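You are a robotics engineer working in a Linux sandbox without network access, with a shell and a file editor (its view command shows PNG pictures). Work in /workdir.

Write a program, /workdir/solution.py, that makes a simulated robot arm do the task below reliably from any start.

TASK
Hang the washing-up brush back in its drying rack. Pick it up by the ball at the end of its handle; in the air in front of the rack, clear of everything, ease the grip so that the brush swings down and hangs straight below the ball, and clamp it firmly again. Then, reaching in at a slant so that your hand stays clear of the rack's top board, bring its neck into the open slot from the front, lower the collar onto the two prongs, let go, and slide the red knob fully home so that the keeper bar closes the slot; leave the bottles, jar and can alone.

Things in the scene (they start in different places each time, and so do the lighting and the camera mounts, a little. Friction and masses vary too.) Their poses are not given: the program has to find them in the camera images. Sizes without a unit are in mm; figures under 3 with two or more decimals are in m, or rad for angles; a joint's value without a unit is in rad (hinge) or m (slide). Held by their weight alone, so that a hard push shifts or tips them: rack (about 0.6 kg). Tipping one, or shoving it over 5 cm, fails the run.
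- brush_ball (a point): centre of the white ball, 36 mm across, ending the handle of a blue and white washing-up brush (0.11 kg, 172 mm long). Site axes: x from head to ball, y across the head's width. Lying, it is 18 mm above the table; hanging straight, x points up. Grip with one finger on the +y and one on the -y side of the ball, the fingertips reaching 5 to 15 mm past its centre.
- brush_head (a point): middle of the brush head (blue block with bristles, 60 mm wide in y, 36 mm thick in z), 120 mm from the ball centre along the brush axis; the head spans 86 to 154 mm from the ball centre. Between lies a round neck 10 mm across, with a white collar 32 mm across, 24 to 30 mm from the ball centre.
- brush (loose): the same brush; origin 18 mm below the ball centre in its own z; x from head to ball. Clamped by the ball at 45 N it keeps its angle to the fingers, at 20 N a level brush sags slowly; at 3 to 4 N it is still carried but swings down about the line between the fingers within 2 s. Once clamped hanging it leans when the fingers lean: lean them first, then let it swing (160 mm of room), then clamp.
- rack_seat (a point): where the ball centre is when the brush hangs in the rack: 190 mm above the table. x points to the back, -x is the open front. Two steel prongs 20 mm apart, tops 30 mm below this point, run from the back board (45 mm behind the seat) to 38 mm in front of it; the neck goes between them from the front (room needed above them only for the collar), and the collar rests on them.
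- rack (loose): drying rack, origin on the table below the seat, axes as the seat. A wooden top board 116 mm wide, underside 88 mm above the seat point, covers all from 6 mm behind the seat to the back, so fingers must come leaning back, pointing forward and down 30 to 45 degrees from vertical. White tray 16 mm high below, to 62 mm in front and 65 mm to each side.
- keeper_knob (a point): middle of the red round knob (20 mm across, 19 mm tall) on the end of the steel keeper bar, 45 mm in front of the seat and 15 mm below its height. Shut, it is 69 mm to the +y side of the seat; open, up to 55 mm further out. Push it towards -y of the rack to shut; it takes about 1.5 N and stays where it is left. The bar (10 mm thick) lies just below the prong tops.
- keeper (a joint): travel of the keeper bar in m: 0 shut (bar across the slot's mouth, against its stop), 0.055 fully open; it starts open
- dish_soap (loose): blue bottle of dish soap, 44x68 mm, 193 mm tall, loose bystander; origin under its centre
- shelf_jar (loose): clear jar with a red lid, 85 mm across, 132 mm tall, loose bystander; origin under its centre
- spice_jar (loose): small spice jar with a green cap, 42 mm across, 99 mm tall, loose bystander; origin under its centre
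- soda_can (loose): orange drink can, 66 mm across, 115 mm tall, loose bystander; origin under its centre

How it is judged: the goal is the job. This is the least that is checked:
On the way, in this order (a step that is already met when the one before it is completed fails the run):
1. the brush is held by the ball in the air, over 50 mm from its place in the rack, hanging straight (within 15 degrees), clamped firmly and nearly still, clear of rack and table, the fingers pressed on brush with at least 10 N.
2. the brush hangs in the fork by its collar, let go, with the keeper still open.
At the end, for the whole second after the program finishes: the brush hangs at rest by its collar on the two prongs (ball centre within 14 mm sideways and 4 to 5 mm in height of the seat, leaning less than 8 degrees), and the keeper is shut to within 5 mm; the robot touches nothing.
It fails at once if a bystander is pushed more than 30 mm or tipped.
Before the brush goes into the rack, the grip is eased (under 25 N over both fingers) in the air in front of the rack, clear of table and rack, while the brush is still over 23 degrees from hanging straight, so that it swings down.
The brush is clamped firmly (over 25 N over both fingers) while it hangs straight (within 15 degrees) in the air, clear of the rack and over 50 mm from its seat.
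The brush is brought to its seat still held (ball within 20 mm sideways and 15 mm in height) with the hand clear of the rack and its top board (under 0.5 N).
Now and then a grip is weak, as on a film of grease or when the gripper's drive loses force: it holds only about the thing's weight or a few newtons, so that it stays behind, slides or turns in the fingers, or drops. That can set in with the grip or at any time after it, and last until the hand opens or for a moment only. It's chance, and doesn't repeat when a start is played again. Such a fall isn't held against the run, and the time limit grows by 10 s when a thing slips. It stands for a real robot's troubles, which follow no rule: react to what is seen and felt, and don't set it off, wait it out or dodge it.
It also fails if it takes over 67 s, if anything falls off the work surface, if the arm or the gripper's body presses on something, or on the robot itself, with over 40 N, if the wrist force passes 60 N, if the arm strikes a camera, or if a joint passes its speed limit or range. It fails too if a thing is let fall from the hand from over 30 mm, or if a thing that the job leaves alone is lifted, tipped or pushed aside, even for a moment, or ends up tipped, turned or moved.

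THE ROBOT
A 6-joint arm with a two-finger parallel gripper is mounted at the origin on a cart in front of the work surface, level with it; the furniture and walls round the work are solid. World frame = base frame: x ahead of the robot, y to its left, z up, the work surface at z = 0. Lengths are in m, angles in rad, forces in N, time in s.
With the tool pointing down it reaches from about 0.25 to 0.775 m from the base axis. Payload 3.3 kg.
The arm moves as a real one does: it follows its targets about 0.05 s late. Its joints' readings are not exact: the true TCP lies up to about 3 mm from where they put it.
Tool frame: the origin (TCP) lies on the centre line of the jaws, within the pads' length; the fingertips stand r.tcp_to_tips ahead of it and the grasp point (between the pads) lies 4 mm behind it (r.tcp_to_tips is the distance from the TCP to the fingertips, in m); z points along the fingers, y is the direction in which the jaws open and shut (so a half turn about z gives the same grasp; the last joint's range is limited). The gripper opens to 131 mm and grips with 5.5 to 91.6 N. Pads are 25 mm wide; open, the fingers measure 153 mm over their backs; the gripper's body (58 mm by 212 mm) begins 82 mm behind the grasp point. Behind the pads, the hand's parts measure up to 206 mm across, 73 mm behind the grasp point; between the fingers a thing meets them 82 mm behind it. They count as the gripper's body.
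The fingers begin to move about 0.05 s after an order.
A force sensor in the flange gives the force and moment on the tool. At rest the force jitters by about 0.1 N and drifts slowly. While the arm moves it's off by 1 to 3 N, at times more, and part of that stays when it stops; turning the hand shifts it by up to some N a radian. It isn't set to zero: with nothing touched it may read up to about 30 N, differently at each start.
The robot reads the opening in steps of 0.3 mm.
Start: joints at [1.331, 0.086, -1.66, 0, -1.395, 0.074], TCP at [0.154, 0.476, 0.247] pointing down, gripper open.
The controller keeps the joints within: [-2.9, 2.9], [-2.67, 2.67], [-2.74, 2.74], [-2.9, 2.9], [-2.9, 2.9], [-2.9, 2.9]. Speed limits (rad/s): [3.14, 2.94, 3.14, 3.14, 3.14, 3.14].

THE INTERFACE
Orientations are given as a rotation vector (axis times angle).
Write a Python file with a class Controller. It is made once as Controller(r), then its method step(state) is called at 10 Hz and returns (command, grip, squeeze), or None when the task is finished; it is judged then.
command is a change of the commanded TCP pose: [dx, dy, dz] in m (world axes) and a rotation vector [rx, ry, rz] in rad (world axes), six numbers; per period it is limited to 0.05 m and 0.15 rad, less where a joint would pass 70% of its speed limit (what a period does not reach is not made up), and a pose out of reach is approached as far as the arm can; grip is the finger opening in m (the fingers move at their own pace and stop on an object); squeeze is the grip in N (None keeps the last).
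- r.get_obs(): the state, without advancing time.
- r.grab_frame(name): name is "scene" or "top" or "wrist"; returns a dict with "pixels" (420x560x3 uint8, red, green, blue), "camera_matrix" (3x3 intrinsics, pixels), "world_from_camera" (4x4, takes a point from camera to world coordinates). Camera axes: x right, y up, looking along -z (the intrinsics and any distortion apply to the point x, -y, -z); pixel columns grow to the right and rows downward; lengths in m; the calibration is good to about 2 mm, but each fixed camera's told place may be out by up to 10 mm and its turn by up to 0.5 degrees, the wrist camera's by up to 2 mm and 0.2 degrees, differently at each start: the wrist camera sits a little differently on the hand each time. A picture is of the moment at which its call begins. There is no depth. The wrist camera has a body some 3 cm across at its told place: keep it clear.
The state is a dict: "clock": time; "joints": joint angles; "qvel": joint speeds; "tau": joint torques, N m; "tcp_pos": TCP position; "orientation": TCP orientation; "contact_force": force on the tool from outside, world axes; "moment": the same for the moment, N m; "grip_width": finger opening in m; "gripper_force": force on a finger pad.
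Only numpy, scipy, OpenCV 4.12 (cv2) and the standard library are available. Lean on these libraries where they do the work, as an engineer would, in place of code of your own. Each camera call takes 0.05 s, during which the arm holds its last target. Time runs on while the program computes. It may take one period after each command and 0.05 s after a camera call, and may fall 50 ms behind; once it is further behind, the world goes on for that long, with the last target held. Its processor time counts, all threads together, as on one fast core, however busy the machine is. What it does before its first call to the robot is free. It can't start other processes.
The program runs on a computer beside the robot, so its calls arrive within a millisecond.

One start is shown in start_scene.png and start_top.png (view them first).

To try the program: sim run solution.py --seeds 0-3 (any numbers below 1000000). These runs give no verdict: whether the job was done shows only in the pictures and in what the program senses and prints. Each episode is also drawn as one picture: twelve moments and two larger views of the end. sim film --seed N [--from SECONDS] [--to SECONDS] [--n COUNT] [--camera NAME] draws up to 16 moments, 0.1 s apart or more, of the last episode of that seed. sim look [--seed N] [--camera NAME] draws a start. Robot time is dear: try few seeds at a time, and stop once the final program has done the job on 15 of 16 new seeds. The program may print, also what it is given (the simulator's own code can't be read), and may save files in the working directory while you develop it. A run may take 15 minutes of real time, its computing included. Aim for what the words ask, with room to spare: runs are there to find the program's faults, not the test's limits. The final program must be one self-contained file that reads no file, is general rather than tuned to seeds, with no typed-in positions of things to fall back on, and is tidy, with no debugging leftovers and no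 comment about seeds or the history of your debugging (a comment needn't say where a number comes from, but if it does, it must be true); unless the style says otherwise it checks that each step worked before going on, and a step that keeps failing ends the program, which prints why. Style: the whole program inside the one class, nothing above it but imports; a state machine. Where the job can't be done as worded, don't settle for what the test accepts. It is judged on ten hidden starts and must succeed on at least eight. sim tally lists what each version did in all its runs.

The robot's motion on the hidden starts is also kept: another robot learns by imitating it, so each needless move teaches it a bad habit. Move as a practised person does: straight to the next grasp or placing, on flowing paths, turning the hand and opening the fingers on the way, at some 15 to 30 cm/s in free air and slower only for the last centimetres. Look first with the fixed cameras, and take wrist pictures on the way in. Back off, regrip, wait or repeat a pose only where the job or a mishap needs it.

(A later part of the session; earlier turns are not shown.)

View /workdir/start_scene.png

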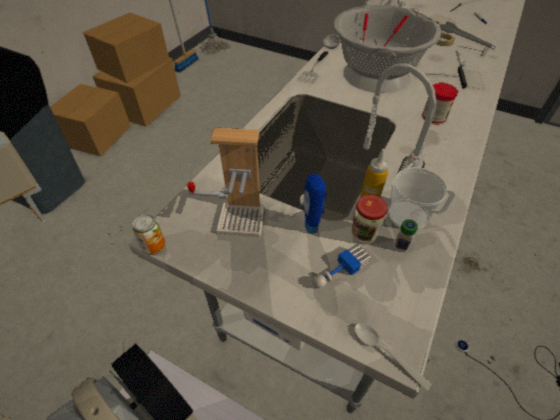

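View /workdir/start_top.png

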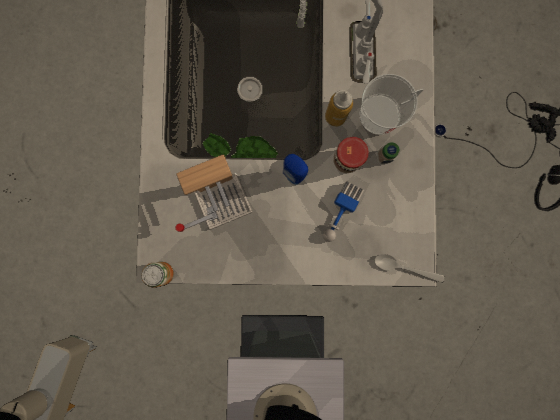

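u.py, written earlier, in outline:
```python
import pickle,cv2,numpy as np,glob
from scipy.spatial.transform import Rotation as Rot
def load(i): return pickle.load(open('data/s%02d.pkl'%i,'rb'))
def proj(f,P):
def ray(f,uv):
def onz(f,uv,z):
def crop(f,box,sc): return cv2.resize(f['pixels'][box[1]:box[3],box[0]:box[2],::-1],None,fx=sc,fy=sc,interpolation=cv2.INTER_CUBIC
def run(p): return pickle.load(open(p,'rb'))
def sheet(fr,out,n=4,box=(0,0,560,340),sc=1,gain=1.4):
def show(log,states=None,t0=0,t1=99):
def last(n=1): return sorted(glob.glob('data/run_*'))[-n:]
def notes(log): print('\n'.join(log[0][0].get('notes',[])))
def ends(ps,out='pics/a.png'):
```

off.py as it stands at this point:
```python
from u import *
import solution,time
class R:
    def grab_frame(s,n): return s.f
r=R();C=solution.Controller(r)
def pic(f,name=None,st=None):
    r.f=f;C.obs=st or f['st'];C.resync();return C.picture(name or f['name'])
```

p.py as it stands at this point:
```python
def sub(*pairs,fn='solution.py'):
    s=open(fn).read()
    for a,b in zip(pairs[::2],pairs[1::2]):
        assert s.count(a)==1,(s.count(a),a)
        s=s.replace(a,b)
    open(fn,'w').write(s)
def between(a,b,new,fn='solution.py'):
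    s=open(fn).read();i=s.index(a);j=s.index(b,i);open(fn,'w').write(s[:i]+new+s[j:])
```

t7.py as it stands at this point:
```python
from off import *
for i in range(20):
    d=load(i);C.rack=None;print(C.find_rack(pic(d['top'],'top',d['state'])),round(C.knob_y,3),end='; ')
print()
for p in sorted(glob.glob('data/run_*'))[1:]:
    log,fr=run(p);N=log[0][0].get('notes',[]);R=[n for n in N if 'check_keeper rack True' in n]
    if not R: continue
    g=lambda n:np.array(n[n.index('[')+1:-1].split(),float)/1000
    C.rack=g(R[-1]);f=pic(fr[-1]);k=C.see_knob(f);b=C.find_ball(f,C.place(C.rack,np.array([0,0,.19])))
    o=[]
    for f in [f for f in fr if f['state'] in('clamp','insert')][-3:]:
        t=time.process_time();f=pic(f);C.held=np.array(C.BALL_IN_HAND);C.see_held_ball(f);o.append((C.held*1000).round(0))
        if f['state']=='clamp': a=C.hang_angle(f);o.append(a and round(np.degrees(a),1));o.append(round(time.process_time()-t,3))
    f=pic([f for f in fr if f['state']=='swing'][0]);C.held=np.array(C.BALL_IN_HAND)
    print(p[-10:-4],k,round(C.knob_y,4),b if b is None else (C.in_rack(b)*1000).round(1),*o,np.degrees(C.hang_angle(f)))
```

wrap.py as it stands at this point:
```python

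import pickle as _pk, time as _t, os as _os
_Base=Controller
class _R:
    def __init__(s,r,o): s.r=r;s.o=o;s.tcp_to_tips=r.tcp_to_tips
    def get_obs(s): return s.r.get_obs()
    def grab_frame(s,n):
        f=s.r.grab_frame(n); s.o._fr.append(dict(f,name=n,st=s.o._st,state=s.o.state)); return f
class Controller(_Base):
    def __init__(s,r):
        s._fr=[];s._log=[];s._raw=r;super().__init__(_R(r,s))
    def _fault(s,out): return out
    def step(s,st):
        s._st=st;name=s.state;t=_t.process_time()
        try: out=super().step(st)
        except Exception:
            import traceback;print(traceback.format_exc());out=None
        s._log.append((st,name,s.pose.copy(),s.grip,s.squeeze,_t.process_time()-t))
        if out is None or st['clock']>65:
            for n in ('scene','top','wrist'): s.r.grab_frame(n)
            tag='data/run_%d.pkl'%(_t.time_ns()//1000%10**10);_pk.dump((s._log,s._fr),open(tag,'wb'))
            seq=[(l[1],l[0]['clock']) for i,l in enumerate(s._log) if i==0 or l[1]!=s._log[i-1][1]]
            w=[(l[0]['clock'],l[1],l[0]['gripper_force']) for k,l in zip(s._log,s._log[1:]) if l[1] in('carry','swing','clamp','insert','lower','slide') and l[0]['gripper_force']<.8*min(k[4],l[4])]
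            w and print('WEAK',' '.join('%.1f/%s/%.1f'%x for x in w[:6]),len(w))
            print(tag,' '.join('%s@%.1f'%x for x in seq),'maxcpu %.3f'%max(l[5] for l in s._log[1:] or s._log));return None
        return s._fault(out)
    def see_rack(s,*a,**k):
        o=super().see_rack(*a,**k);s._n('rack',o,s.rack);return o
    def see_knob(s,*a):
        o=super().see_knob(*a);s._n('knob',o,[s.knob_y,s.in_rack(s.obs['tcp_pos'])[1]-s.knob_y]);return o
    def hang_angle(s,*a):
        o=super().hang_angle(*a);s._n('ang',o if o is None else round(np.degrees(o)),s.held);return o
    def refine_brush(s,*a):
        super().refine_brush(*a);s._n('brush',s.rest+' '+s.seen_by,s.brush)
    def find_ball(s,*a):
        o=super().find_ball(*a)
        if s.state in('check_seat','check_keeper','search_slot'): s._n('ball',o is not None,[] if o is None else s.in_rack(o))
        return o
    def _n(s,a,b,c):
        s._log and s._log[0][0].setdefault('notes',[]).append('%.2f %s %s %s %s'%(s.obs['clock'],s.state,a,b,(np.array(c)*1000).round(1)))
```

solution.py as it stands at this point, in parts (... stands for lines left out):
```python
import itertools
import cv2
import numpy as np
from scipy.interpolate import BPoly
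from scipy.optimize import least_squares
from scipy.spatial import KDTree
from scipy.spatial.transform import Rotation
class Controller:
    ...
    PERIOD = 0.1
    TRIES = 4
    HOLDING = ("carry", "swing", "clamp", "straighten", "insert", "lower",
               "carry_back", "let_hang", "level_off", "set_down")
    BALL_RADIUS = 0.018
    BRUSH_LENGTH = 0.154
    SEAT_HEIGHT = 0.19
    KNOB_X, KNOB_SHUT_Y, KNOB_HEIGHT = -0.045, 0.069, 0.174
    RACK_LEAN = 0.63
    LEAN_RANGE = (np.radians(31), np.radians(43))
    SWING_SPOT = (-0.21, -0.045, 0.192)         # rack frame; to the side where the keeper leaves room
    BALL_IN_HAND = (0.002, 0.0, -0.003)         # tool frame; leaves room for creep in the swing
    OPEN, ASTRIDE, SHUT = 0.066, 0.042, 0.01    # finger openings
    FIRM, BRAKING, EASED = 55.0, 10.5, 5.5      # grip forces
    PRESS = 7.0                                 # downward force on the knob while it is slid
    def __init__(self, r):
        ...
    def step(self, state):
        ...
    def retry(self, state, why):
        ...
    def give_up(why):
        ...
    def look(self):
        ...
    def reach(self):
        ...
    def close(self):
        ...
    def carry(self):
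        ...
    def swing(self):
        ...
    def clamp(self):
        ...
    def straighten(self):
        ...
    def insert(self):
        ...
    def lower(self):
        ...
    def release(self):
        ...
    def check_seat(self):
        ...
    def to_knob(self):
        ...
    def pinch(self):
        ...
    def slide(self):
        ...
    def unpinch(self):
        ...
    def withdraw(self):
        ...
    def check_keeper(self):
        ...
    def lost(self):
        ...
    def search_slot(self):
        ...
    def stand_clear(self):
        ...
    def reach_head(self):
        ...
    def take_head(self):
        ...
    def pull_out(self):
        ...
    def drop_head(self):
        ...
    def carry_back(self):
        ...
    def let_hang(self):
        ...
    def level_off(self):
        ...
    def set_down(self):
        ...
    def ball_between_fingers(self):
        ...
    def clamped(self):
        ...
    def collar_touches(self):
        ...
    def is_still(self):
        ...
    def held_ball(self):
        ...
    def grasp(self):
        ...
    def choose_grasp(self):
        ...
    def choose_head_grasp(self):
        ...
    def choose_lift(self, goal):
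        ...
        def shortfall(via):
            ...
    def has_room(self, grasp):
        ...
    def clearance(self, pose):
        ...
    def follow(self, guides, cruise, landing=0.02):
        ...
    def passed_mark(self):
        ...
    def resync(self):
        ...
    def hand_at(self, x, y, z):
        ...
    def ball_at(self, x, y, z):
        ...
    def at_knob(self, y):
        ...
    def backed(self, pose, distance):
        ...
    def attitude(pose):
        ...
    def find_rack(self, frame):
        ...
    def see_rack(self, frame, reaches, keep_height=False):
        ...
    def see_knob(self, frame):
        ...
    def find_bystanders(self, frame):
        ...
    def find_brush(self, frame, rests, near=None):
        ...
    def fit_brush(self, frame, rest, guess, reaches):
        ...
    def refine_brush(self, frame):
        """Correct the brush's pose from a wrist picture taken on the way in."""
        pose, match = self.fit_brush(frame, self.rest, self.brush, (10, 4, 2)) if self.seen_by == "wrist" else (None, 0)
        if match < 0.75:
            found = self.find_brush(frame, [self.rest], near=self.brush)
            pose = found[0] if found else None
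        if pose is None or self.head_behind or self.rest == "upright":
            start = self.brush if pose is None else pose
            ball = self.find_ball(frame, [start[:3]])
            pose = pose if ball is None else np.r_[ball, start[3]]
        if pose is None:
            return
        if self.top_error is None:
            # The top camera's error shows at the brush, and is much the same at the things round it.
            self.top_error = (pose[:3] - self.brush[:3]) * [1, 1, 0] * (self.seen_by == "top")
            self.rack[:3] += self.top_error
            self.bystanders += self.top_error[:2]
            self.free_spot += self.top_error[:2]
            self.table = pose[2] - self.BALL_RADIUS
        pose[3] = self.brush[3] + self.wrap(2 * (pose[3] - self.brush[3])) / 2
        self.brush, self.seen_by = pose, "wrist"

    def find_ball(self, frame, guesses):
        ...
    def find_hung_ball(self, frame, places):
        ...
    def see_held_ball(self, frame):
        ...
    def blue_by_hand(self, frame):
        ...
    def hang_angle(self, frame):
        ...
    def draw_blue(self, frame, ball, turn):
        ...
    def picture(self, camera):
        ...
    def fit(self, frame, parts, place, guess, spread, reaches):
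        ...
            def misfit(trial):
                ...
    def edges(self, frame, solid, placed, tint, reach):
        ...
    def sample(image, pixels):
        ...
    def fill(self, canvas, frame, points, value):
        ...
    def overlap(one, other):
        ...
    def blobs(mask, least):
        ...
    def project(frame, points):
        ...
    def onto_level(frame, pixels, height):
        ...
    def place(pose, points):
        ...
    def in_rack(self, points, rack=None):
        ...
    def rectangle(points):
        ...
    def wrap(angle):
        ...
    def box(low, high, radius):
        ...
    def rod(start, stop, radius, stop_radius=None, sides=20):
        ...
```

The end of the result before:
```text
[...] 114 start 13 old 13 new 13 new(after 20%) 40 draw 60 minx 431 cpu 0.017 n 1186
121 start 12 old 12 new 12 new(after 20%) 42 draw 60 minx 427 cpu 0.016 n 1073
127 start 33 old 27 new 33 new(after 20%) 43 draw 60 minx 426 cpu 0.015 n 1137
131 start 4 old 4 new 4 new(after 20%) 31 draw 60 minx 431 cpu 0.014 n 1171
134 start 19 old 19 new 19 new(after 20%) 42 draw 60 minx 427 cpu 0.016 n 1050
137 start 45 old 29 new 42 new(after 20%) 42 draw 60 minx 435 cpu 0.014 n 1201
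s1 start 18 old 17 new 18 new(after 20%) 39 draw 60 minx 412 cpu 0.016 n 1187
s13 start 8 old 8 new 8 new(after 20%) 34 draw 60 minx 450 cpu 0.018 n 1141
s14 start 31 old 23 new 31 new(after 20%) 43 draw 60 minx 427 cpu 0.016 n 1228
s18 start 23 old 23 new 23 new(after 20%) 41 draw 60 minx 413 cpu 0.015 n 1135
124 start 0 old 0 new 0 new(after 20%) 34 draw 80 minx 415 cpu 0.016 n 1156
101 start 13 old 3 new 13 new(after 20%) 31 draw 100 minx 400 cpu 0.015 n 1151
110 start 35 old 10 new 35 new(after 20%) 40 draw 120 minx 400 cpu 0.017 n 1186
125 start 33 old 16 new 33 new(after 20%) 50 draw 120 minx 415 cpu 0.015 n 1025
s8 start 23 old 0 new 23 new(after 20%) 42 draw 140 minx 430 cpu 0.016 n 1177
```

```bash
cd /workdir && for s in 101 124; do sim run solution.py --seeds $s | grep -v printed:; done; sim tally | tail -1; sim film --seed 101 --from 4.4 --to 6.6 --n 12 --camera top
```

```text
seed 101: ran (17.45 s)
  peaks (forces smoothed over 0.04 s; joint_speed as a share of its limit): {'wrist_N': 11.96, 'joint_speed': 0.3}
    The brush hangs in the rack and the keeper is shut.
seed 101 drawn, picture: /workdir/pics/film_73_101.png
1 run
seed 124: ran (18.05 s)
  peaks (forces smoothed over 0.04 s; joint_speed as a share of its limit): {'wrist_N': 10.51, 'joint_speed': 0.26}
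    The brush hangs in the rack and the keeper is shut.
seed 124 drawn, picture: /workdir/pics/film_74_124.png
1 run
version 24, solution.py as it stands: 2 runs, on seeds 101,124; peak wrist force 12 N, highest fall 0 mm, largest shift of a thing to be left alone 0 mm
picture: /workdir/pics/part_4_101.png
```

```bash
cd /workdir && sim run solution.py --seeds 200-207 | grep -v 'printed:\|drawn'; sim tally | tail -1
```

```text
seed 200: stopped at 4.05 s: the force at the wrist passed 60 N (4.05 s)
  peaks (forces smoothed over 0.04 s; joint_speed as a share of its limit): {'wrist_N': 67.69, 'joint_speed': 0.28}
seed 201: ran (18.15 s)
  peaks (forces smoothed over 0.04 s; joint_speed as a share of its limit): {'wrist_N': 11.15, 'joint_speed': 0.3}
    The brush hangs in the rack and the keeper is shut.
seed 202: ran (18.0 s)
  peaks (forces smoothed over 0.04 s; joint_speed as a share of its limit): {'wrist_N': 10.47, 'joint_speed': 0.42}
    The brush hangs in the rack and the keeper is shut.
seed 203: ran (17.25 s)
  peaks (forces smoothed over 0.04 s; joint_speed as a share of its limit): {'wrist_N': 11.01, 'joint_speed': 0.27}
    The brush hangs in the rack and the keeper is shut.
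seed 204: ran (18.1 s)
  peaks (forces smoothed over 0.04 s; joint_speed as a share of its limit): {'wrist_N': 11.76, 'joint_speed': 0.32}
    The brush hangs in the rack and the keeper is shut.
seed 205: ran (17.6 s)
  peaks (forces smoothed over 0.04 s; joint_speed as a share of its limit): {'wrist_N': 11.51, 'joint_speed': 0.27}
    The brush hangs in the rack and the keeper is shut.
seed 206: ran (17.3 s)
  peaks (forces smoothed over 0.04 s; joint_speed as a share of its limit): {'wrist_N': 12.29, 'joint_speed': 0.28}
    The brush hangs in the rack and the keeper is shut.
seed 207: ran (17.35 s)
  peaks (forces smoothed over 0.04 s; joint_speed as a share of its limit): {'wrist_N': 11.36, 'joint_speed': 0.3}
    The brush hangs in the rack and the keeper is shut.
8 run
version 24, solution.py as it stands: 10 runs, on seeds 101,124,200-207; peak wrist force 68 N, highest fall 0 mm, largest shift of a thing to be left alone 0 mm
```

```bash
cd /workdir && sim film --seed 200 --from 2.5 --to 4.05 --n 12 --camera wrist; sim look --seed 200 --camera top
```

```text
picture: /workdir/pics/part_5_200.png
picture: /workdir/pics/look_45.png
```

View /workdir/pics/part_5_200.png

View /workdir/pics/look_45.png

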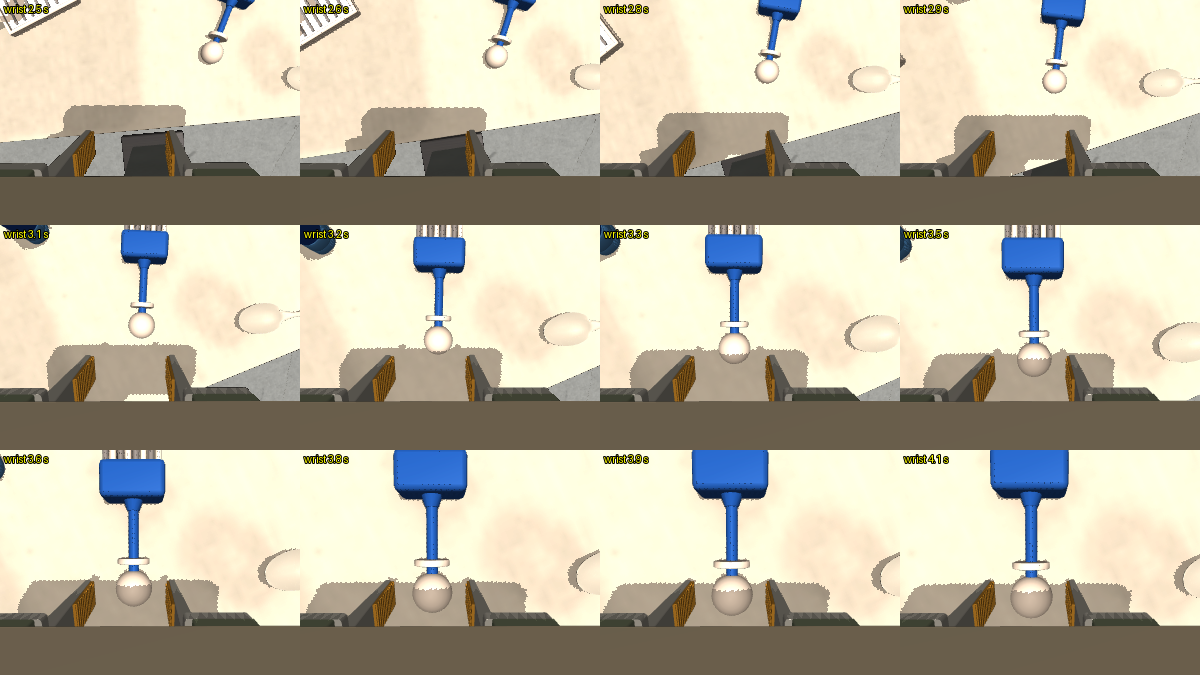

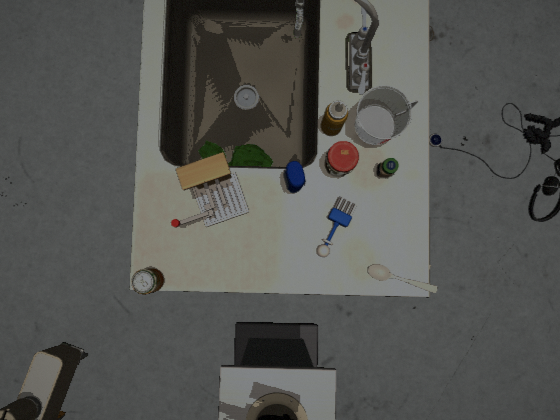

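```bash
cd /workdir && sed "s/st\['clock'\]>65/st['clock']>3.85/" wrap.py > wrap_s.py && cat solution.py wrap_s.py > dev.py && sim run dev.py --seeds 200 | grep -v 'drawn'; python3 - <<'E'
from u import *
import os
ps=sorted(glob.glob('data/run_*'),key=os.path.getmtime)
log,fr=run(ps[-1]);notes(log);show(log,t0=3.0)
print([l[2].round(4) for l in log[-4:]])
for p in ps[:-1]:
    log,fr=run(p);N=[n for n in log[0][0].get('notes',[]) if ' brush ' in n][:2]
    c=[l for l in log if l[1]=='close']
    if c and N: print(p[-10:-4],[n[n.index('['):] for n in N],'tcp z %.1f'%(c[0][0]['tcp_pos'][2]*1e3),'%.1f'%(c[-1][0]['tcp_pos'][2]*1e3), (c[-1][0]['contact_force']-log[log.index(c[0])-4][0]['contact_force'])[2].round(1) if 0 else '')
E
```

```text
seed 200: ran (5.4 s)
  peaks (forces smoothed over 0.04 s; joint_speed as a share of its limit): {'wrist_N': 44.42, 'joint_speed': 0.28}
  printed:
    data/run_9538801462.pkl look@0.0 reach@0.1 maxcpu 0.143
1 run
2.95 reach brush flat wrist [ 482.8 -119.1    7.2 -436. ]
3.30 reach brush flat wrist [ 478.6 -115.1    7.3 -436. ]
3.10 reach   [440.4 -93.5 121.8] [ 4.  20.1 20.6] [-0.227  0.699 -0.27 ] w 65.9 f 0.0 q 55.0 cpu 0.000
3.20 reach   [ 457.1 -103.2   96.8] [ 6.6 20.1 19.8] [-0.299  0.542 -0.297] w 65.9 f 0.0 q 55.0 cpu 0.001
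3.30 reach   [ 463.4 -109.    71.9] [ 6.7 20.8 17. ] [-0.237  0.613 -0.298] w 65.9 f 0.0 q 55.0 cpu 0.143
3.45 reach   [ 468.5 -111.7   56.3] [ 7.4 21.2 20.9] [-0.244  0.631 -0.311] w 65.9 f 0.0 q 55.0 cpu 0.000
3.55 reach   [ 474.2 -112.6   47.4] [ 6.8 20.8 19.4] [-0.249  0.598 -0.297] w 65.9 f 0.0 q 55.0 cpu 0.000
3.65 reach   [ 474.6 -112.7   35.3] [ 7.6 20.6 19.3] [-0.26   0.664 -0.298] w 65.9 f 0.0 q 55.0 cpu 0.000
3.75 reach   [ 474.7 -112.7   25.2] [ 6.9 20.3 18.1] [-0.227  0.649 -0.295] w 65.9 f 0.0 q 55.0 cpu 0.000
3.85 reach   [ 475.5 -112.8   18.1] [ 7.7 21.4 19.3] [-0.247  0.641 -0.309] w 65.9 f 0.0 q 55.0 cpu 0.000
3.95 reach   [ 476.3 -113.1   13. ] [ 7.4 20.5 19.1] [-0.232  0.633 -0.291] w 65.9 f 0.0 q 55.0 cpu 0.000
[array([ 0.4745, -0.1132,  0.0202, -0.4359,  0.2   ]), array([ 0.4755, -0.1137,  0.0147, -0.436 ,  0.2   ]), array([ 0.4762, -0.114 ,  0.0103, -0.436 ,  0.2   ]), array([ 0.4768, -0.1143,  0.007 , -0.436 ,  0.2   ])]
740405 ['[463.9 -82.2  18.2 374.8]', '[463.2 -82.8  20.  376.7]'] tcp z 17.2 17.0 
233648 ['[ 464.9 -130.9   20.8 -450.5]', '[ 464.7 -131.4   20.8 -450.8]'] tcp z 18.1 17.9 
251671 ['[ 464.9 -130.9   20.8 -450.5]', '[ 464.7 -131.4   20.8 -450.8]'] tcp z 18.1 17.9 
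498954 ['[ 502.3 -178.4   21.1  302.5]', '[ 502.1 -178.6   21.5  301.5]'] tcp z 19.4 18.4 
841263 ['[ 465.1 -127.1   17.9 -394.5]', '[ 464.1 -126.1   20.7 -393.9]'] tcp z 17.5 18.5 
479512 ['[ 507.3  -77.7   18.  -474. ]', '[ 505.7  -76.4   21.8 -473. ]'] tcp z 19.5 18.6 
118246 ['[483.3 -98.5  21.7 184. ]', '[482.9 -98.8  22.6 183.2]'] tcp z 20.7 153.6 
759683 ['[ 507.3  -77.7   18.  -474. ]', '[ 505.7  -76.4   21.8 -473. ]'] tcp z 19.5 18.6 
453301 ['[ 465.1 -127.1   17.9 -394.5]', '[ 464.1 -126.1   20.7 -393.9]'] tcp z 17.5 17.5 
175367 ['[443.  -94.6  19.5 -70. ]', '[442.6 -94.9  20.8 -72.2]'] tcp z 18.6 17.5 
065695 ['[ 507.3 -173.1   17.9  450. ]', '[ 506.3 -172.6   19.   448.7]'] tcp z 16.3 16.1 
270298 ['[451.8 -98.   21.3 398. ]', '[451.2 -98.4  22.7 397.3]'] tcp z 20.3 19.7 
943503 ['[ 433.2  -73.    22.  -454.9]', '[ 433.3  -73.1   22.1 -455.1]'] tcp z 20.0 18.9 
953603 ['[ 509.3 -106.4   22.3  413.1]', '[ 508.6 -106.7   22.9  412. ]'] tcp z 20.8 19.8 
491692 ['[443.9 -89.3  17.9 -42.7]', '[445.  -91.   20.2 -43.3]'] tcp z 17.1 16.6 
934494 ['[ 464.4 -127.4   23.4  237.3]', '[ 464.3 -127.6   23.4  236. ]'] tcp z 21.3 20.3 
797179 ['[ 478.6 -103.1   17.7  -29.3]', '[ 476.9 -102.2   21.1  -25.3]'] tcp z 19.7 18.0 
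914878 ['[ 495.6  -89.6    7.5 -182. ]', '[ 490.7  -84.3   19.6 -191.7]'] tcp z 16.8 16.5 
180414 ['[ 438.  -167.7   22.4  198.7]', '[ 437.8 -168.1   22.9  197.4]'] tcp z 20.0 19.8 
732655 ['[476.2 -87.5  20.8 -31.2]', '[475.4 -87.9  22.5 -31.2]'] tcp z 20.2 19.4 
559017 ['[476.2 -87.5  20.8 -31.2]', '[475.4 -87.9  22.5 -31.2]'] tcp z 20.2 19.4 
588767 ['[ 509.3 -106.4   22.3  413.1]', '[ 508.6 -106.7   22.9  412. ]'] tcp z 20.8 19.8 
052838 ['[451.8 -98.   21.3 398. ]', '[451.2 -98.4  22.7 397.3]'] tcp z 20.3 22.9 
127239 ['[ 512.3 -128.4   21.2  461.4]', '[ 511.7 -128.4   22.   460.8]'] tcp z 19.1 19.0 
134123 ['[ 511.9  -76.6   19.6 -445. ]', '[ 511.3  -76.6   20.6 -445.8]'] tcp z 18.3 155.7 
450729 ['[ 512.3 -128.4   21.2  461.4]', '[ 511.7 -128.4   22.   460.8]'] tcp z 19.1 190.6 
616303 ['[ 500.1 -155.6   23.2  218.7]', '[ 499.9 -155.8   23.6  217.8]'] tcp z 20.9 157.0 
570057 ['[480.7 -71.4  18.3 243.8]', '[479.6 -72.1  21.  246.3]'] tcp z 18.2 17.9 
245049 ['[ 447.8  -57.6   22.2 -376.2]', '[ 447.9  -58.1   22.2 -376.6]'] tcp z 19.0 154.8 
818004 ['[ 496.6 -179.7   20.5 -203. ]', '[ 496.1 -179.8   20.9 -203.8]'] tcp z 17.8 17.7 
853214 ['[460.9 -72.8  20.3  35.6]', '[460.3 -73.   21.2  34.5]'] tcp z 19.5 18.1 
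727482 ['[ 474.7 -100.8   18.1   40.2]', '[ 475.9 -102.6   18.5   51.7]'] tcp z 16.2 15.4 
369316 ['[ 438.3 -136.1    8.1 -473.8]', '[ 434.1 -132.    19.6 -475.2]'] tcp z 17.9 16.4
```

```bash
cd /workdir && cat > z.py <<'E'
from off import *
import os
ims=[]
for tag in ('801462','914878','369316'):
    p=glob.glob('data/run_*%s.pkl'%tag)[0];log,fr=run(p)
    C.rack=C.bystanders=C.top_error=None;C.table=0
    F=pic(fr[0]);C.find_rack(F);C.brush,C.rest=C.find_brush(F,['flat']);C.seen_by='top';C.bystanders=C.find_bystanders(F);C.free_spot=np.zeros(2);C.choose_grasp()
    print(tag,'top',C.brush)
    for f in [x for x in fr if x['state']=='reach' and x['name']=='wrist'][:2]:
        F=pic(f)
        print('  from current',C.fit_brush(F,'flat',C.brush,(10,4,2)),' search',C.find_brush(F,['flat'],near=C.brush))
        C.refine_brush(F);print('  ->',C.brush)
        im=np.clip(f['pixels'][...,::-1]*1.3,0,255).astype(np.uint8).copy()
        for s,_ in C.brush_blue: cv2.polylines(im,[cv2.convexHull(C.project(F,C.place(C.brush,s)).astype(np.float32)).round().astype(np.int32)],True,(0,0,255))
        cv2.circle(im,C.project(F,C.brush[None,:3])[0].round().astype(int),2,(0,0,255))
        ims.append(cv2.resize(im[:260,150:450],None,fx=1.5,fy=1.5))
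cv2.imwrite('pics/a.png',np.vstack([np.hstack(ims[0::2]),np.hstack(ims[1::2])]))
E
python3 z.py
```

View /workdir/pics/a.png

```text
801462 top [ 0.469  -0.1258  0.018  -0.4443]
  from current (array([ 0.4756, -0.1261,  0.018 , -0.4397]), np.float64(0.23844459421337916))  search (array([ 0.4828, -0.1191,  0.0072, -0.436 ]), 'flat')
  -> [ 0.4828 -0.1191  0.0072 -0.436 ]
  from current (array([ 0.479 , -0.1162,  0.0164, -0.4341]), np.float64(0.7317808255705827))  search None
  -> [ 0.4786 -0.1151  0.0073 -0.436 ]
914878 top [ 0.4955 -0.0748  0.018  -0.1867]
  from current (array([ 0.4944, -0.0745,  0.0178, -0.1975]), np.float64(0.28847745128221))  search (array([ 0.4956, -0.0896,  0.0075, -0.182 ]), 'flat')
  -> [ 0.4956 -0.0896  0.0075 -0.182 ]
  from current (array([ 0.4907, -0.0843,  0.0196, -0.1917]), np.float64(0.9107274734758545))  search (array([ 0.4909, -0.0845,  0.0191, -0.1886]), 'flat')
  -> [ 0.4907 -0.0843  0.0196 -0.1917]
369316 top [ 0.4295 -0.132   0.018  -0.4753]
  from current (array([ 0.4383, -0.1361,  0.0082, -0.474 ]), np.float64(0.8032831494510441))  search (array([ 0.4383, -0.1361,  0.0081, -0.4738]), 'flat')
  -> [ 0.4383 -0.1361  0.0081 -0.4738]
  from current (array([ 0.4347, -0.1324,  0.0178, -0.4713]), np.float64(0.7196765345096952))  search (array([ 0.4341, -0.132 ,  0.0196, -0.4752]), 'flat')
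  -> [ 0.4341 -0.132   0.0196 -0.4752]
```

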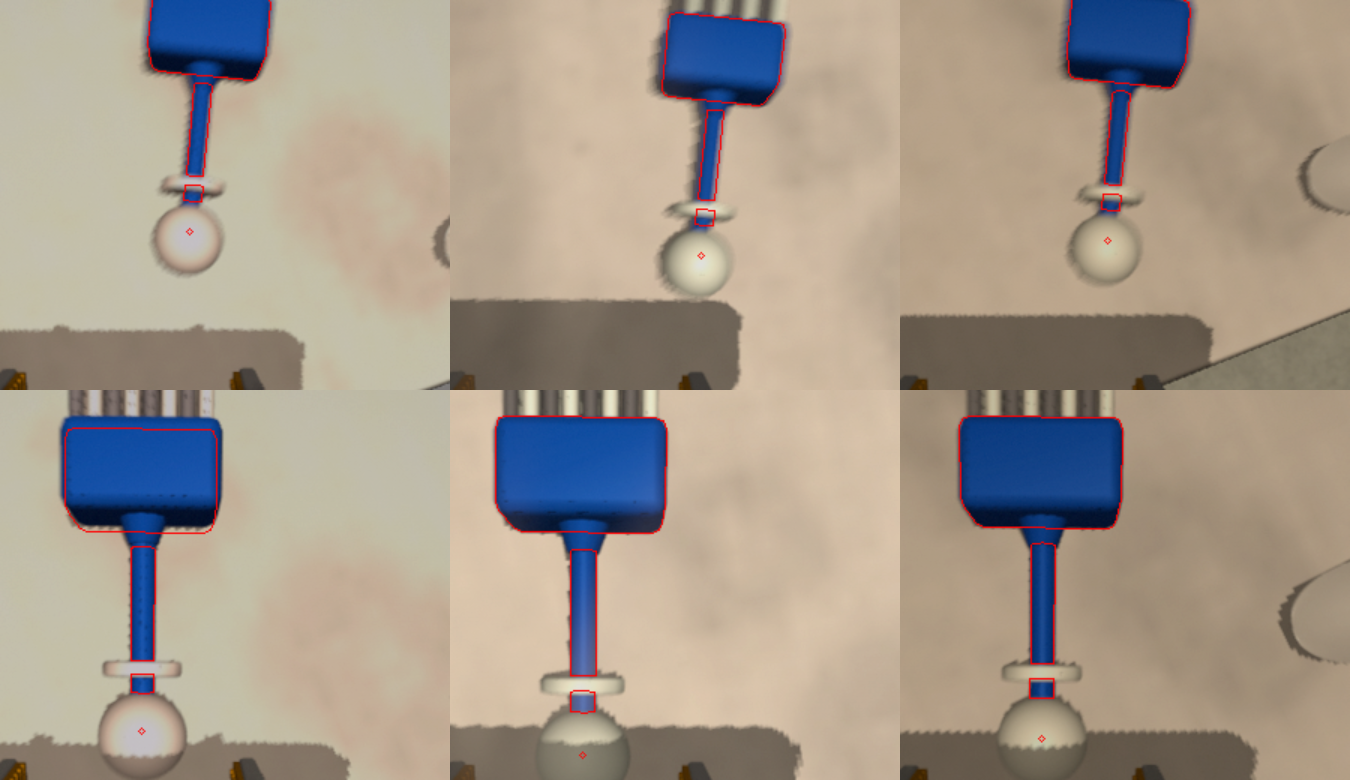

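```bash
cd /workdir && python3 - <<'E'
from p import *
sub('''        if pose is None:
            return
        if self.top_error is None:
''','''        if pose is None:
            return
        # Blur can falsify the brush's apparent size, but the table allows its height only a small error.
        height = np.clip(pose[2], *(self.rests[self.rest][1] + np.array([0, 0.007])))
        pose[:3] = self.onto_level(frame, self.project(frame, pose[None, :3]), height)[0]
        if self.top_error is None:
''')
E
cat > z.py <<'E'
from off import *
import os
for p in sorted(glob.glob('data/run_*'),key=os.path.getmtime):
    log,fr=run(p)
    W=[x for x in fr if x['state']=='reach' and x['name']=='wrist'][:2]
    if len(W)<2 or fr[0]['name']!='top': continue
    C.rack=C.bystanders=C.top_error=None;C.table=0
    F=pic(fr[0]);C.find_rack(F);C.brush,C.rest=C.find_brush(F,['flat']);C.seen_by='top';C.bystanders=C.find_bystanders(F);C.free_spot=np.zeros(2);C.choose_grasp()
    C.refine_brush(pic(W[0]));a=C.brush.copy();F=pic(W[1]);m=C.fit_brush(F,'flat',C.brush,(10,4,2))[1];C.refine_brush(F)
    b=C.find_ball(F,[C.brush[:3]])
    print(p[-10:-4],(a*1e3).round(1),(C.brush*1e3).round(1),'match %.2f'%m,'ball-fit',None if b is None else ((b-C.brush[:3])*1e3).round(1))
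E
python3 z.py
```

```text
724469 [464.2 -82.3  18.2 378. ] [463.6 -82.6  19.1 376.5] match 0.91 ball-fit [-0.7 -0.3  1.5]
740405 [463.9 -82.2  18.2 374.8] [463.2 -82.8  20.  376.7] match 0.93 ball-fit [ 0.  -0.  -0.1]
233648 [ 464.9 -130.9   20.8 -450.5] [ 464.7 -131.4   20.8 -450.8] match 0.93 ball-fit [-0.4  0.2  0.3]
251671 [ 464.9 -130.9   20.8 -450.5] [ 464.7 -131.4   20.8 -450.8] match 0.93 ball-fit [-0.4  0.2  0.3]
498954 [ 502.3 -178.4   21.1  302.5] [ 502.1 -178.6   21.5  301.5] match 0.93 ball-fit [ 0.2  0.6 -6. ]
841263 [ 465.1 -127.1   18.  -394.5] [ 464.1 -126.1   20.7 -393.9] match 0.93 ball-fit [-0.3  0.2  0.7]
479512 [ 507.3  -77.7   18.  -474. ] [ 505.7  -76.4   21.8 -473. ] match 0.90 ball-fit [-0.3 -0.1  0.3]
118246 [483.3 -98.5  21.7 184. ] [482.9 -98.8  22.6 183.2] match 0.92 ball-fit [-0.4 -0.1  0.4]
759683 [ 507.3  -77.7   18.  -474. ] [ 505.7  -76.4   21.8 -473. ] match 0.90 ball-fit [-0.3 -0.1  0.3]
453301 [ 465.1 -127.1   18.  -394.5] [ 464.1 -126.1   20.7 -393.9] match 0.93 ball-fit [-0.3  0.2  0.7]
175367 [443.  -94.6  19.5 -70. ] [442.6 -94.9  20.8 -72.2] match 0.93 ball-fit None
065695 [ 507.3 -173.1   18.   450. ] [ 506.3 -172.6   19.   448.7] match 0.93 ball-fit [-1.8 -0.3 -4.7]
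270298 [451.8 -98.   21.3 398. ] [451.2 -98.4  22.7 397.3] match 0.93 ball-fit [-0.2 -0.2  0.7]
943503 [ 433.2  -73.    22.  -454.9] [ 433.3  -73.1   22.1 -455.1] match 0.92 ball-fit [-0.3 -0.1  1.7]
953603 [ 509.3 -106.4   22.3  413.1] [ 508.6 -106.7   22.9  412. ] match 0.92 ball-fit [-1.3 -0.5  0.1]
491692 [443.9 -89.1  18.  -42.7] [444.9 -91.   20.2 -43.7] match 0.93 ball-fit [ 0.2 -0.   4.5]
934494 [ 464.4 -127.4   23.4  237.3] [ 464.3 -127.6   23.4  236. ] match 0.93 ball-fit [-0.2 -0.1  0. ]
797179 [ 478.6 -103.    18.   -29.3] [ 476.9 -102.2   21.1  -25.4] match 0.92 ball-fit None
914878 [ 495.3  -88.5   18.  -182. ] [ 490.7  -84.3   19.6 -191.7] match 0.91 ball-fit [ 1.2 -0.7  8.4]
180414 [ 438.  -167.7   22.4  198.7] [ 437.8 -168.1   22.9  197.4] match 0.92 ball-fit [ 0.2  0.8 -0.9]
732655 [476.2 -87.5  20.8 -31.2] [475.4 -87.9  22.5 -31.2] match 0.92 ball-fit None
559017 [476.2 -87.5  20.8 -31.2] [475.4 -87.9  22.5 -31.2] match 0.92 ball-fit None
588767 [ 509.3 -106.4   22.3  413.1] [ 508.6 -106.7   22.9  412. ] match 0.92 ball-fit [-1.3 -0.5  0.1]
052838 [451.8 -98.   21.3 398. ] [451.2 -98.4  22.7 397.3] match 0.93 ball-fit [-0.2 -0.2  0.7]
127239 [ 512.3 -128.4   21.2  461.4] [ 511.7 -128.4   22.   460.8] match 0.93 ball-fit [-0.4 -0.2 -0.1]
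134123 [ 511.9  -76.6   19.6 -445. ] [ 511.3  -76.6   20.6 -445.8] match 0.93 ball-fit [-1.8 -1.  -0.2]
450729 [ 512.3 -128.4   21.2  461.4] [ 511.7 -128.4   22.   460.8] match 0.93 ball-fit [-0.4 -0.2 -0.1]
616303 [ 500.1 -155.6   23.2  218.7] [ 499.9 -155.8   23.6  217.8] match 0.93 ball-fit [-0.6 -0.3 -3.1]
570057 [480.7 -71.4  18.3 243.8] [479.6 -72.1  21.  246.3] match 0.93 ball-fit [-0.5 -0.1  0.9]
245049 [ 447.8  -57.6   22.2 -376.2] [ 447.9  -58.1   22.2 -376.6] match 0.94 ball-fit [-0.2  0.  -0.1]
818004 [ 496.6 -179.7   20.5 -203. ] [ 496.1 -179.8   20.9 -203.8] match 0.94 ball-fit [-0.8  2.2 -3.4]
853214 [460.9 -72.8  20.3  35.6] [460.3 -73.   21.2  34.5] match 0.93 ball-fit [-0.4 -0.   0.3]
727482 [ 474.7 -100.8   18.1   40.2] [ 475.9 -102.6   18.5   51.7] match 0.92 ball-fit [-0.7 -0.4  3.5]
369316 [ 437.9 -135.6   18.  -473.8] [ 434.1 -132.    19.5 -475.4] match 0.92 ball-fit [-0.2 -0.3  0.3]
801462 [ 482.1 -118.8   18.  -436. ] [ 478.3 -115.8   18.1 -437.4] match 0.92 ball-fit [-0.4 -0.1  2.5]
```

```bash
cd /workdir && python3 - <<'E'
from u import *
import os
for p in sorted(glob.glob('data/run_*'),key=os.path.getmtime):
    log,fr=run(p);N=log[0][0].get('notes',[])
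    v=lambda n:np.array(n[n.index('[')+1:-1].split(),float)
    R=[v(n) for n in N if 'insert rack' in n][:2];B=[v(n) for n in N if ' brush ' in n][:2];S=[v(n) for n in N if 'check_seat ball True' in n]
    if len(R)==2: print(p[-10:-4],'table %.1f'%(B[-1][2]-18),'rack z',R[0][2],R[1][2],'dxy',(R[1]-R[0])[[0,1,3]].round(1),S[:1])
E
```

```text
740405 table 2.0 rack z 2.1 1.6 dxy [ 0.4 -0.1 -1.1] [array([  2.7,   1.3, 185.1])]
233648 table 2.8 rack z 2.2 1.5 dxy [ 0.2  0.2 -4.5] [array([  1.3,  -0.3, 190. ])]
251671 table 2.8 rack z 2.1 1.5 dxy [ 0.2  0.2 -4.3] [array([  1.3,  -0.3, 190. ])]
498954 table 3.5 rack z 3.6 2.7 dxy [ 0.9  0.2 -4.8] [array([  3.1,   0.2, 190.2])]
841263 table 2.7 rack z 3.7 3.4 dxy [0.3 0.4 0.7] [array([  1.3,  -0.3, 189.8])]
479512 table 3.8 rack z 4.8 4.5 dxy [0.4 0.3 0.4] [array([  0.3,  -0.8, 189.9])]
118246 table 4.6 rack z 5.2 5.2 dxy [ 0.4 -0.1 -0.9] [array([  0.4,   0.2, 190. ])]
759683 table 3.8 rack z 4.9 4.3 dxy [ 0.6  0.5 -0.1] [array([  0.3,  -0.5, 190.1])]
453301 table 2.7 rack z 3.7 3.5 dxy [0.3 0.5 0.8] [array([  2.5,   0.3, 190. ])]
175367 table 2.8 rack z 3.6 2.9 dxy [ 0.7  0.1 -0.7] [array([  0.8,  -0.1, 188. ])]
943503 table 4.1 rack z 5.3 3.9 dxy [ 1.   0.4 -2.7] [array([ -1.6,  -1.5, 188.6])]
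953603 table 4.9 rack z 5.5 4.5 dxy [ 0.8  0.4 -2. ] [array([  1.4,  -0.1, 188.7])]
491692 table 2.2 rack z 3.5 5.2 dxy [ 0.6 -0.1 -1.4] [array([  3. ,   1.3, 188.6])]
934494 table 5.4 rack z 6.4 5.9 dxy [ 0.4  0.4 -0.3] [array([  0.3,  -1.1, 189.9])]
797179 table 3.1 rack z 5.1 4.2 dxy [ 0.6  0.2 -3. ] [array([  1.8,   1.2, 184.8])]
914878 table 1.6 rack z 2.7 3.3 dxy [ 0.3  0.2 -1.1] [array([  4.3,   0.5, 187.1])]
180414 table 4.9 rack z 5.1 4.9 dxy [ 0.5  0.2 -0.4] [array([ -0.1,  -0.4, 190. ])]
732655 table 4.5 rack z 5.0 3.6 dxy [ 0.9  0.6 -2. ] [array([  0.5,   0.1, 190. ])]
559017 table 4.5 rack z 5.2 3.9 dxy [ 0.9  0.6 -1.3] [array([ -1.4,   0.2, 187.5])]
588767 table 4.9 rack z 5.5 4.5 dxy [ 0.8  0.4 -1.4] [array([  1.5,  -0. , 189.8])]
052838 table 4.7 rack z 3.5 3.4 dxy [0.1 0.1 1.3] [array([  1.6,   0.6, 190.3])]
127239 table 4.0 rack z 4.9 4.6 dxy [ 0.6  0.1 -0.1] []
134123 table 2.6 rack z 1.8 1.6 dxy [-0.1  0.  -0.1] [array([  1.8,   1.1, 188.6])]
450729 table 4.0 rack z 4.9 4.6 dxy [ 0.6  0.1 -0.2] [array([  1.6,  -0.4, 191.7])]
616303 table 5.6 rack z 5.8 5.3 dxy [ 0.8  0.3 -2.1] [array([  0.1,   0. , 189.7])]
245049 table 4.2 rack z 4.0 3.4 dxy [ 0.5  0.1 -0.4] [array([  0.9,  -1.3, 190.3])]
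818004 table 2.9 rack z 3.7 3.5 dxy [0.1 0.2 1.9] [array([  1.3,   0.2, 188.8])]
853214 table 3.2 rack z 4.0 3.1 dxy [ 0.6  0.2 -0.9] [array([  2.1,   0.4, 189.9])]
727482 table 0.5 rack z 4.5 3.6 dxy [0.8 0.2 0.3] [array([  0.9,   0.7, 189.9])]
369316 table 1.6 rack z 3.3 3.5 dxy [ 0.8 -0.3  1.1] [array([  3.6,   0. , 189.5])]
```

```bash
cd /workdir && sim run solution.py --seeds 200 | grep -v 'printed:\|drawn'; sim run solution.py --seeds 300-307 | grep -v 'printed:\|drawn'; sim tally | tail -1
```

```text
seed 200: ran (18.55 s)
  peaks (forces smoothed over 0.04 s; joint_speed as a share of its limit): {'wrist_N': 12.36, 'joint_speed': 0.3}
    The brush hangs in the rack and the keeper is shut.
1 run
seed 300: ran (17.55 s)
  peaks (forces smoothed over 0.04 s; joint_speed as a share of its limit): {'wrist_N': 11.39, 'joint_speed': 0.27}
    The brush hangs in the rack and the keeper is shut.
seed 301: ran (18.15 s)
  peaks (forces smoothed over 0.04 s; joint_speed as a share of its limit): {'wrist_N': 7.2, 'joint_speed': 0.48}
    The brush hangs in the rack and the keeper is shut.
seed 302: ran (17.35 s)
  peaks (forces smoothed over 0.04 s; joint_speed as a share of its limit): {'wrist_N': 11.62, 'joint_speed': 0.29}
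    The brush hangs in the rack and the keeper is shut.
seed 303: ran (18.05 s)
  peaks (forces smoothed over 0.04 s; joint_speed as a share of its limit): {'wrist_N': 11.11, 'joint_speed': 0.29}
    The brush hangs in the rack and the keeper is shut.
seed 304: ran (18.05 s)
  peaks (forces smoothed over 0.04 s; joint_speed as a share of its limit): {'wrist_N': 10.97, 'joint_speed': 0.25}
    The brush hangs in the rack and the keeper is shut.
seed 305: ran (17.65 s)
  peaks (forces smoothed over 0.04 s; joint_speed as a share of its limit): {'wrist_N': 11.23, 'joint_speed': 0.48}
    The brush hangs in the rack and the keeper is shut.
seed 306: ran (19.5 s)
  peaks (forces smoothed over 0.04 s; joint_speed as a share of its limit): {'wrist_N': 9.85, 'joint_speed': 0.67}
    The brush hangs in the rack and the keeper is shut.
seed 307: ran (17.95 s)
  peaks (forces smoothed over 0.04 s; joint_speed as a share of its limit): {'wrist_N': 11.09, 'joint_speed': 0.44}
    The brush hangs in the rack and the keeper is shut.
8 run
version 26, solution.py as it stands: 9 runs, on seeds 200,300-307; peak wrist force 12 N, highest fall 0 mm, largest shift of a thing to be left alone 0 mm
```

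```bash
cd /workdir && sim run solution.py --seeds 308-315 | grep -v 'printed:\|drawn'; sim tally | tail -4; python3 - <<'E'
import cv2,glob,os,numpy as np
rows=[];ends=[]
for s in range(300,316):
    f=sorted(glob.glob(f'pics/film_*_{s}.png'),key=os.path.getmtime)[-1]
    im=cv2.imread(f)
    a=im[0:225,0:300][50:200,50:260]; b=im[450:675,900:1200][50:200,50:260]
    t=np.hstack([a,b,cv2.absdiff(a,b)]); cv2.putText(t,str(s),(2,14),0,.5,(0,255,255),1);rows.append(t)
    e=im[740:1030,190:500].copy();cv2.putText(e,str(s),(2,18),0,.6,(255,0,255),2);ends.append(e)
cv2.imwrite('pics/a.png',np.vstack([np.hstack(rows[i:i+2]) for i in range(0,16,2)]))
cv2.imwrite('pics/b.png',np.vstack([np.hstack(ends[i:i+4]) for i in range(0,16,4)]))
E
```

View /workdir/pics/a.png

View /workdir/pics/b.png

```text
seed 308: ran (19.8 s)
  peaks (forces smoothed over 0.04 s; joint_speed as a share of its limit): {'wrist_N': 11.45, 'joint_speed': 0.31}
    4.5 s: the brush slipped out of the fingers
    The brush hangs in the rack and the keeper is shut.
seed 309: ran (17.35 s)
  peaks (forces smoothed over 0.04 s; joint_speed as a share of its limit): {'wrist_N': 10.82, 'joint_speed': 0.29}
    The brush hangs in the rack and the keeper is shut.
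seed 310: ran (18.5 s)
  peaks (forces smoothed over 0.04 s; joint_speed as a share of its limit): {'wrist_N': 11.71, 'joint_speed': 0.31}
    The brush hangs in the rack and the keeper is shut.
seed 311: ran (17.55 s)
  peaks (forces smoothed over 0.04 s; joint_speed as a share of its limit): {'wrist_N': 10.47, 'joint_speed': 0.57}
    The brush hangs in the rack and the keeper is shut.
seed 312: ran (17.85 s)
  peaks (forces smoothed over 0.04 s; joint_speed as a share of its limit): {'wrist_N': 11.15, 'joint_speed': 0.33}
    The brush hangs in the rack and the keeper is shut.
seed 313: ran (18.4 s)
  peaks (forces smoothed over 0.04 s; joint_speed as a share of its limit): {'wrist_N': 11.08, 'joint_speed': 0.33}
    The brush hangs in the rack and the keeper is shut.
seed 314: ran (18.05 s)
  peaks (forces smoothed over 0.04 s; joint_speed as a share of its limit): {'wrist_N': 11.26, 'joint_speed': 0.31}
    The brush hangs in the rack and the keeper is shut.
seed 315: ran (18.15 s)
  peaks (forces smoothed over 0.04 s; joint_speed as a share of its limit): {'wrist_N': 11.04, 'joint_speed': 0.27}
    The brush hangs in the rack and the keeper is shut.
8 run
version 23, solution.py: 16 runs, on seeds 100-115; peak wrist force 12 N, highest fall 0 mm, largest shift of a thing to be left alone 33 mm
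version 24, solution.py: 10 runs, on seeds 101,124,200-207; peak wrist force 68 N, highest fall 0 mm, largest shift of a thing to be left alone 0 mm
version 25, dev.py: 1 runs, on seeds 200; peak wrist force 44 N, highest fall 0 mm, largest shift of a thing to be left alone 0 mm
version 26, solution.py as it stands: 17 runs, on seeds 200,300-315; peak wrist force 12 N, highest fall 0 mm, largest shift of a thing to be left alone 0 mm
```

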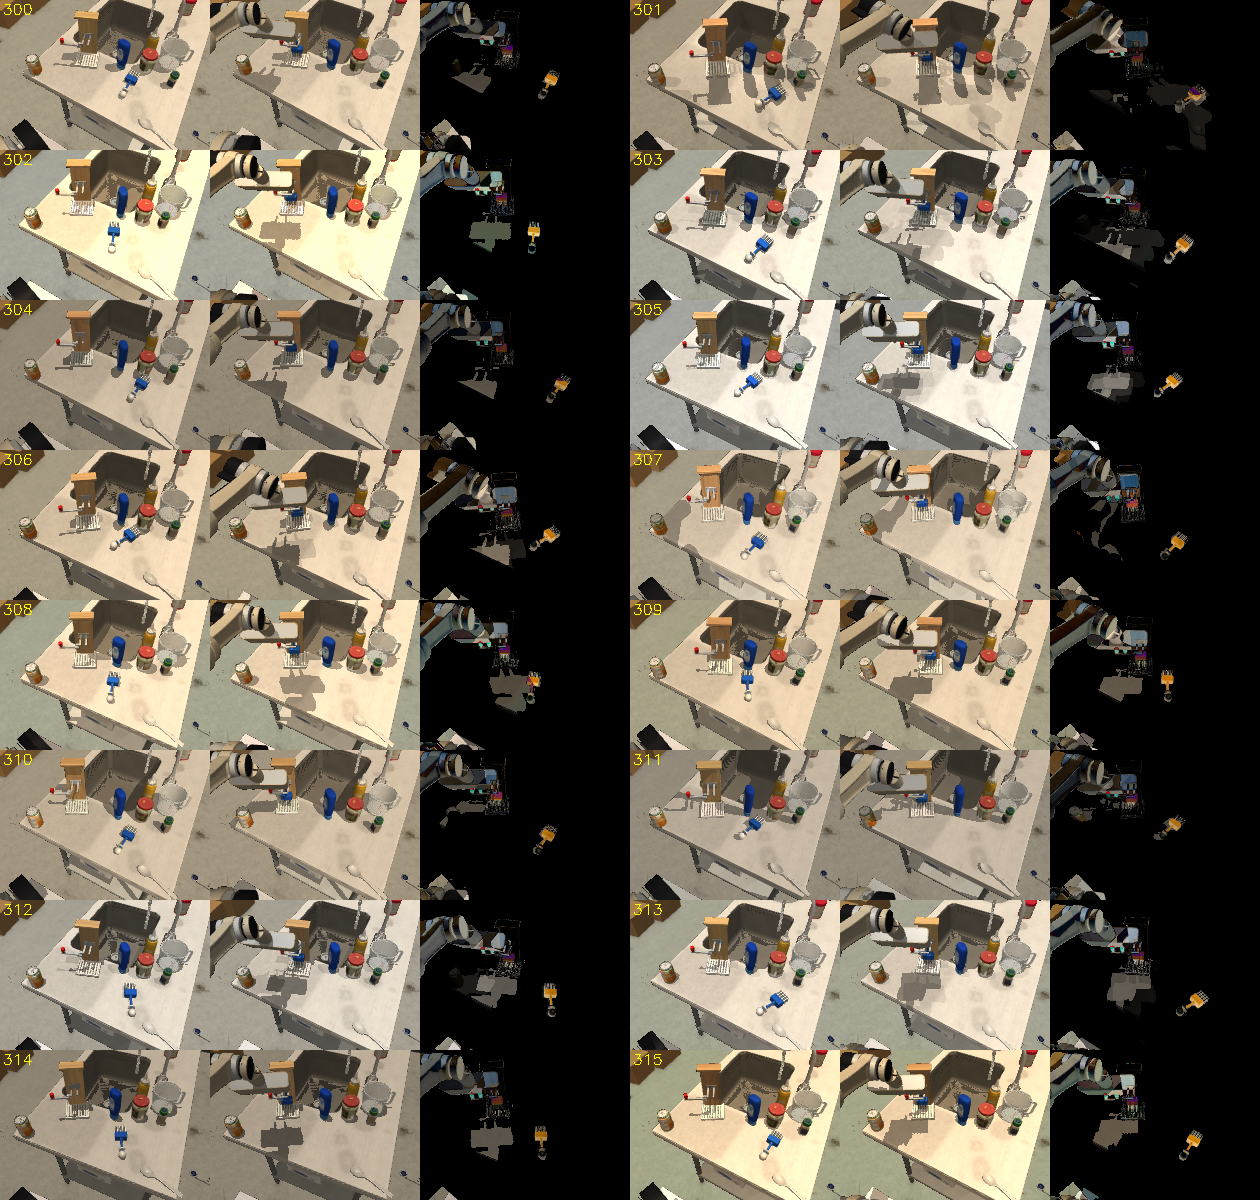

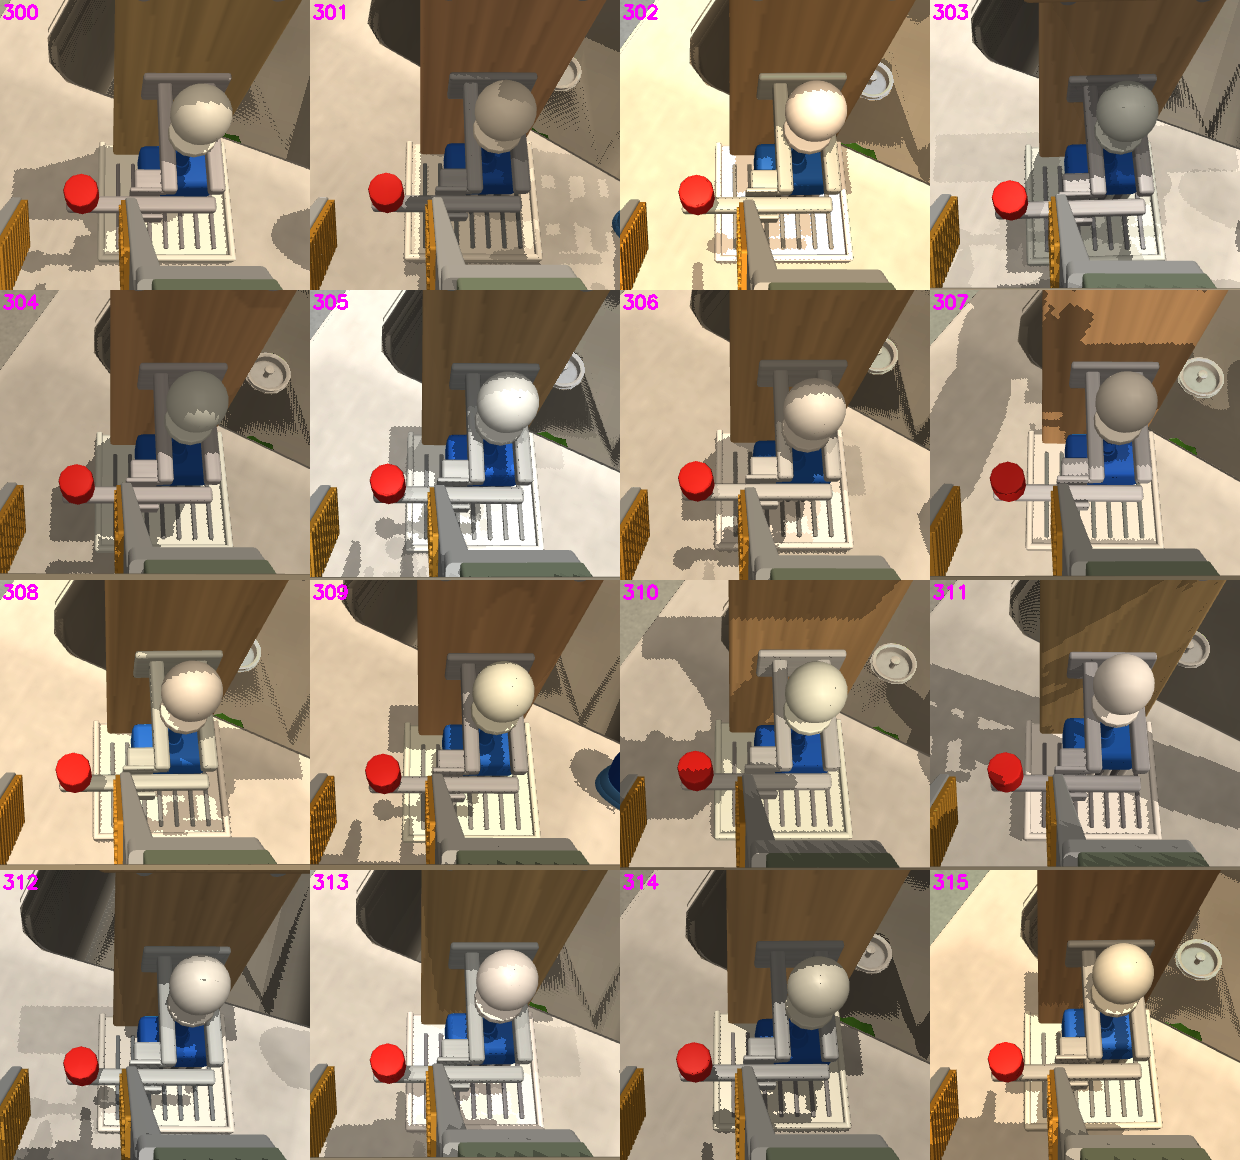

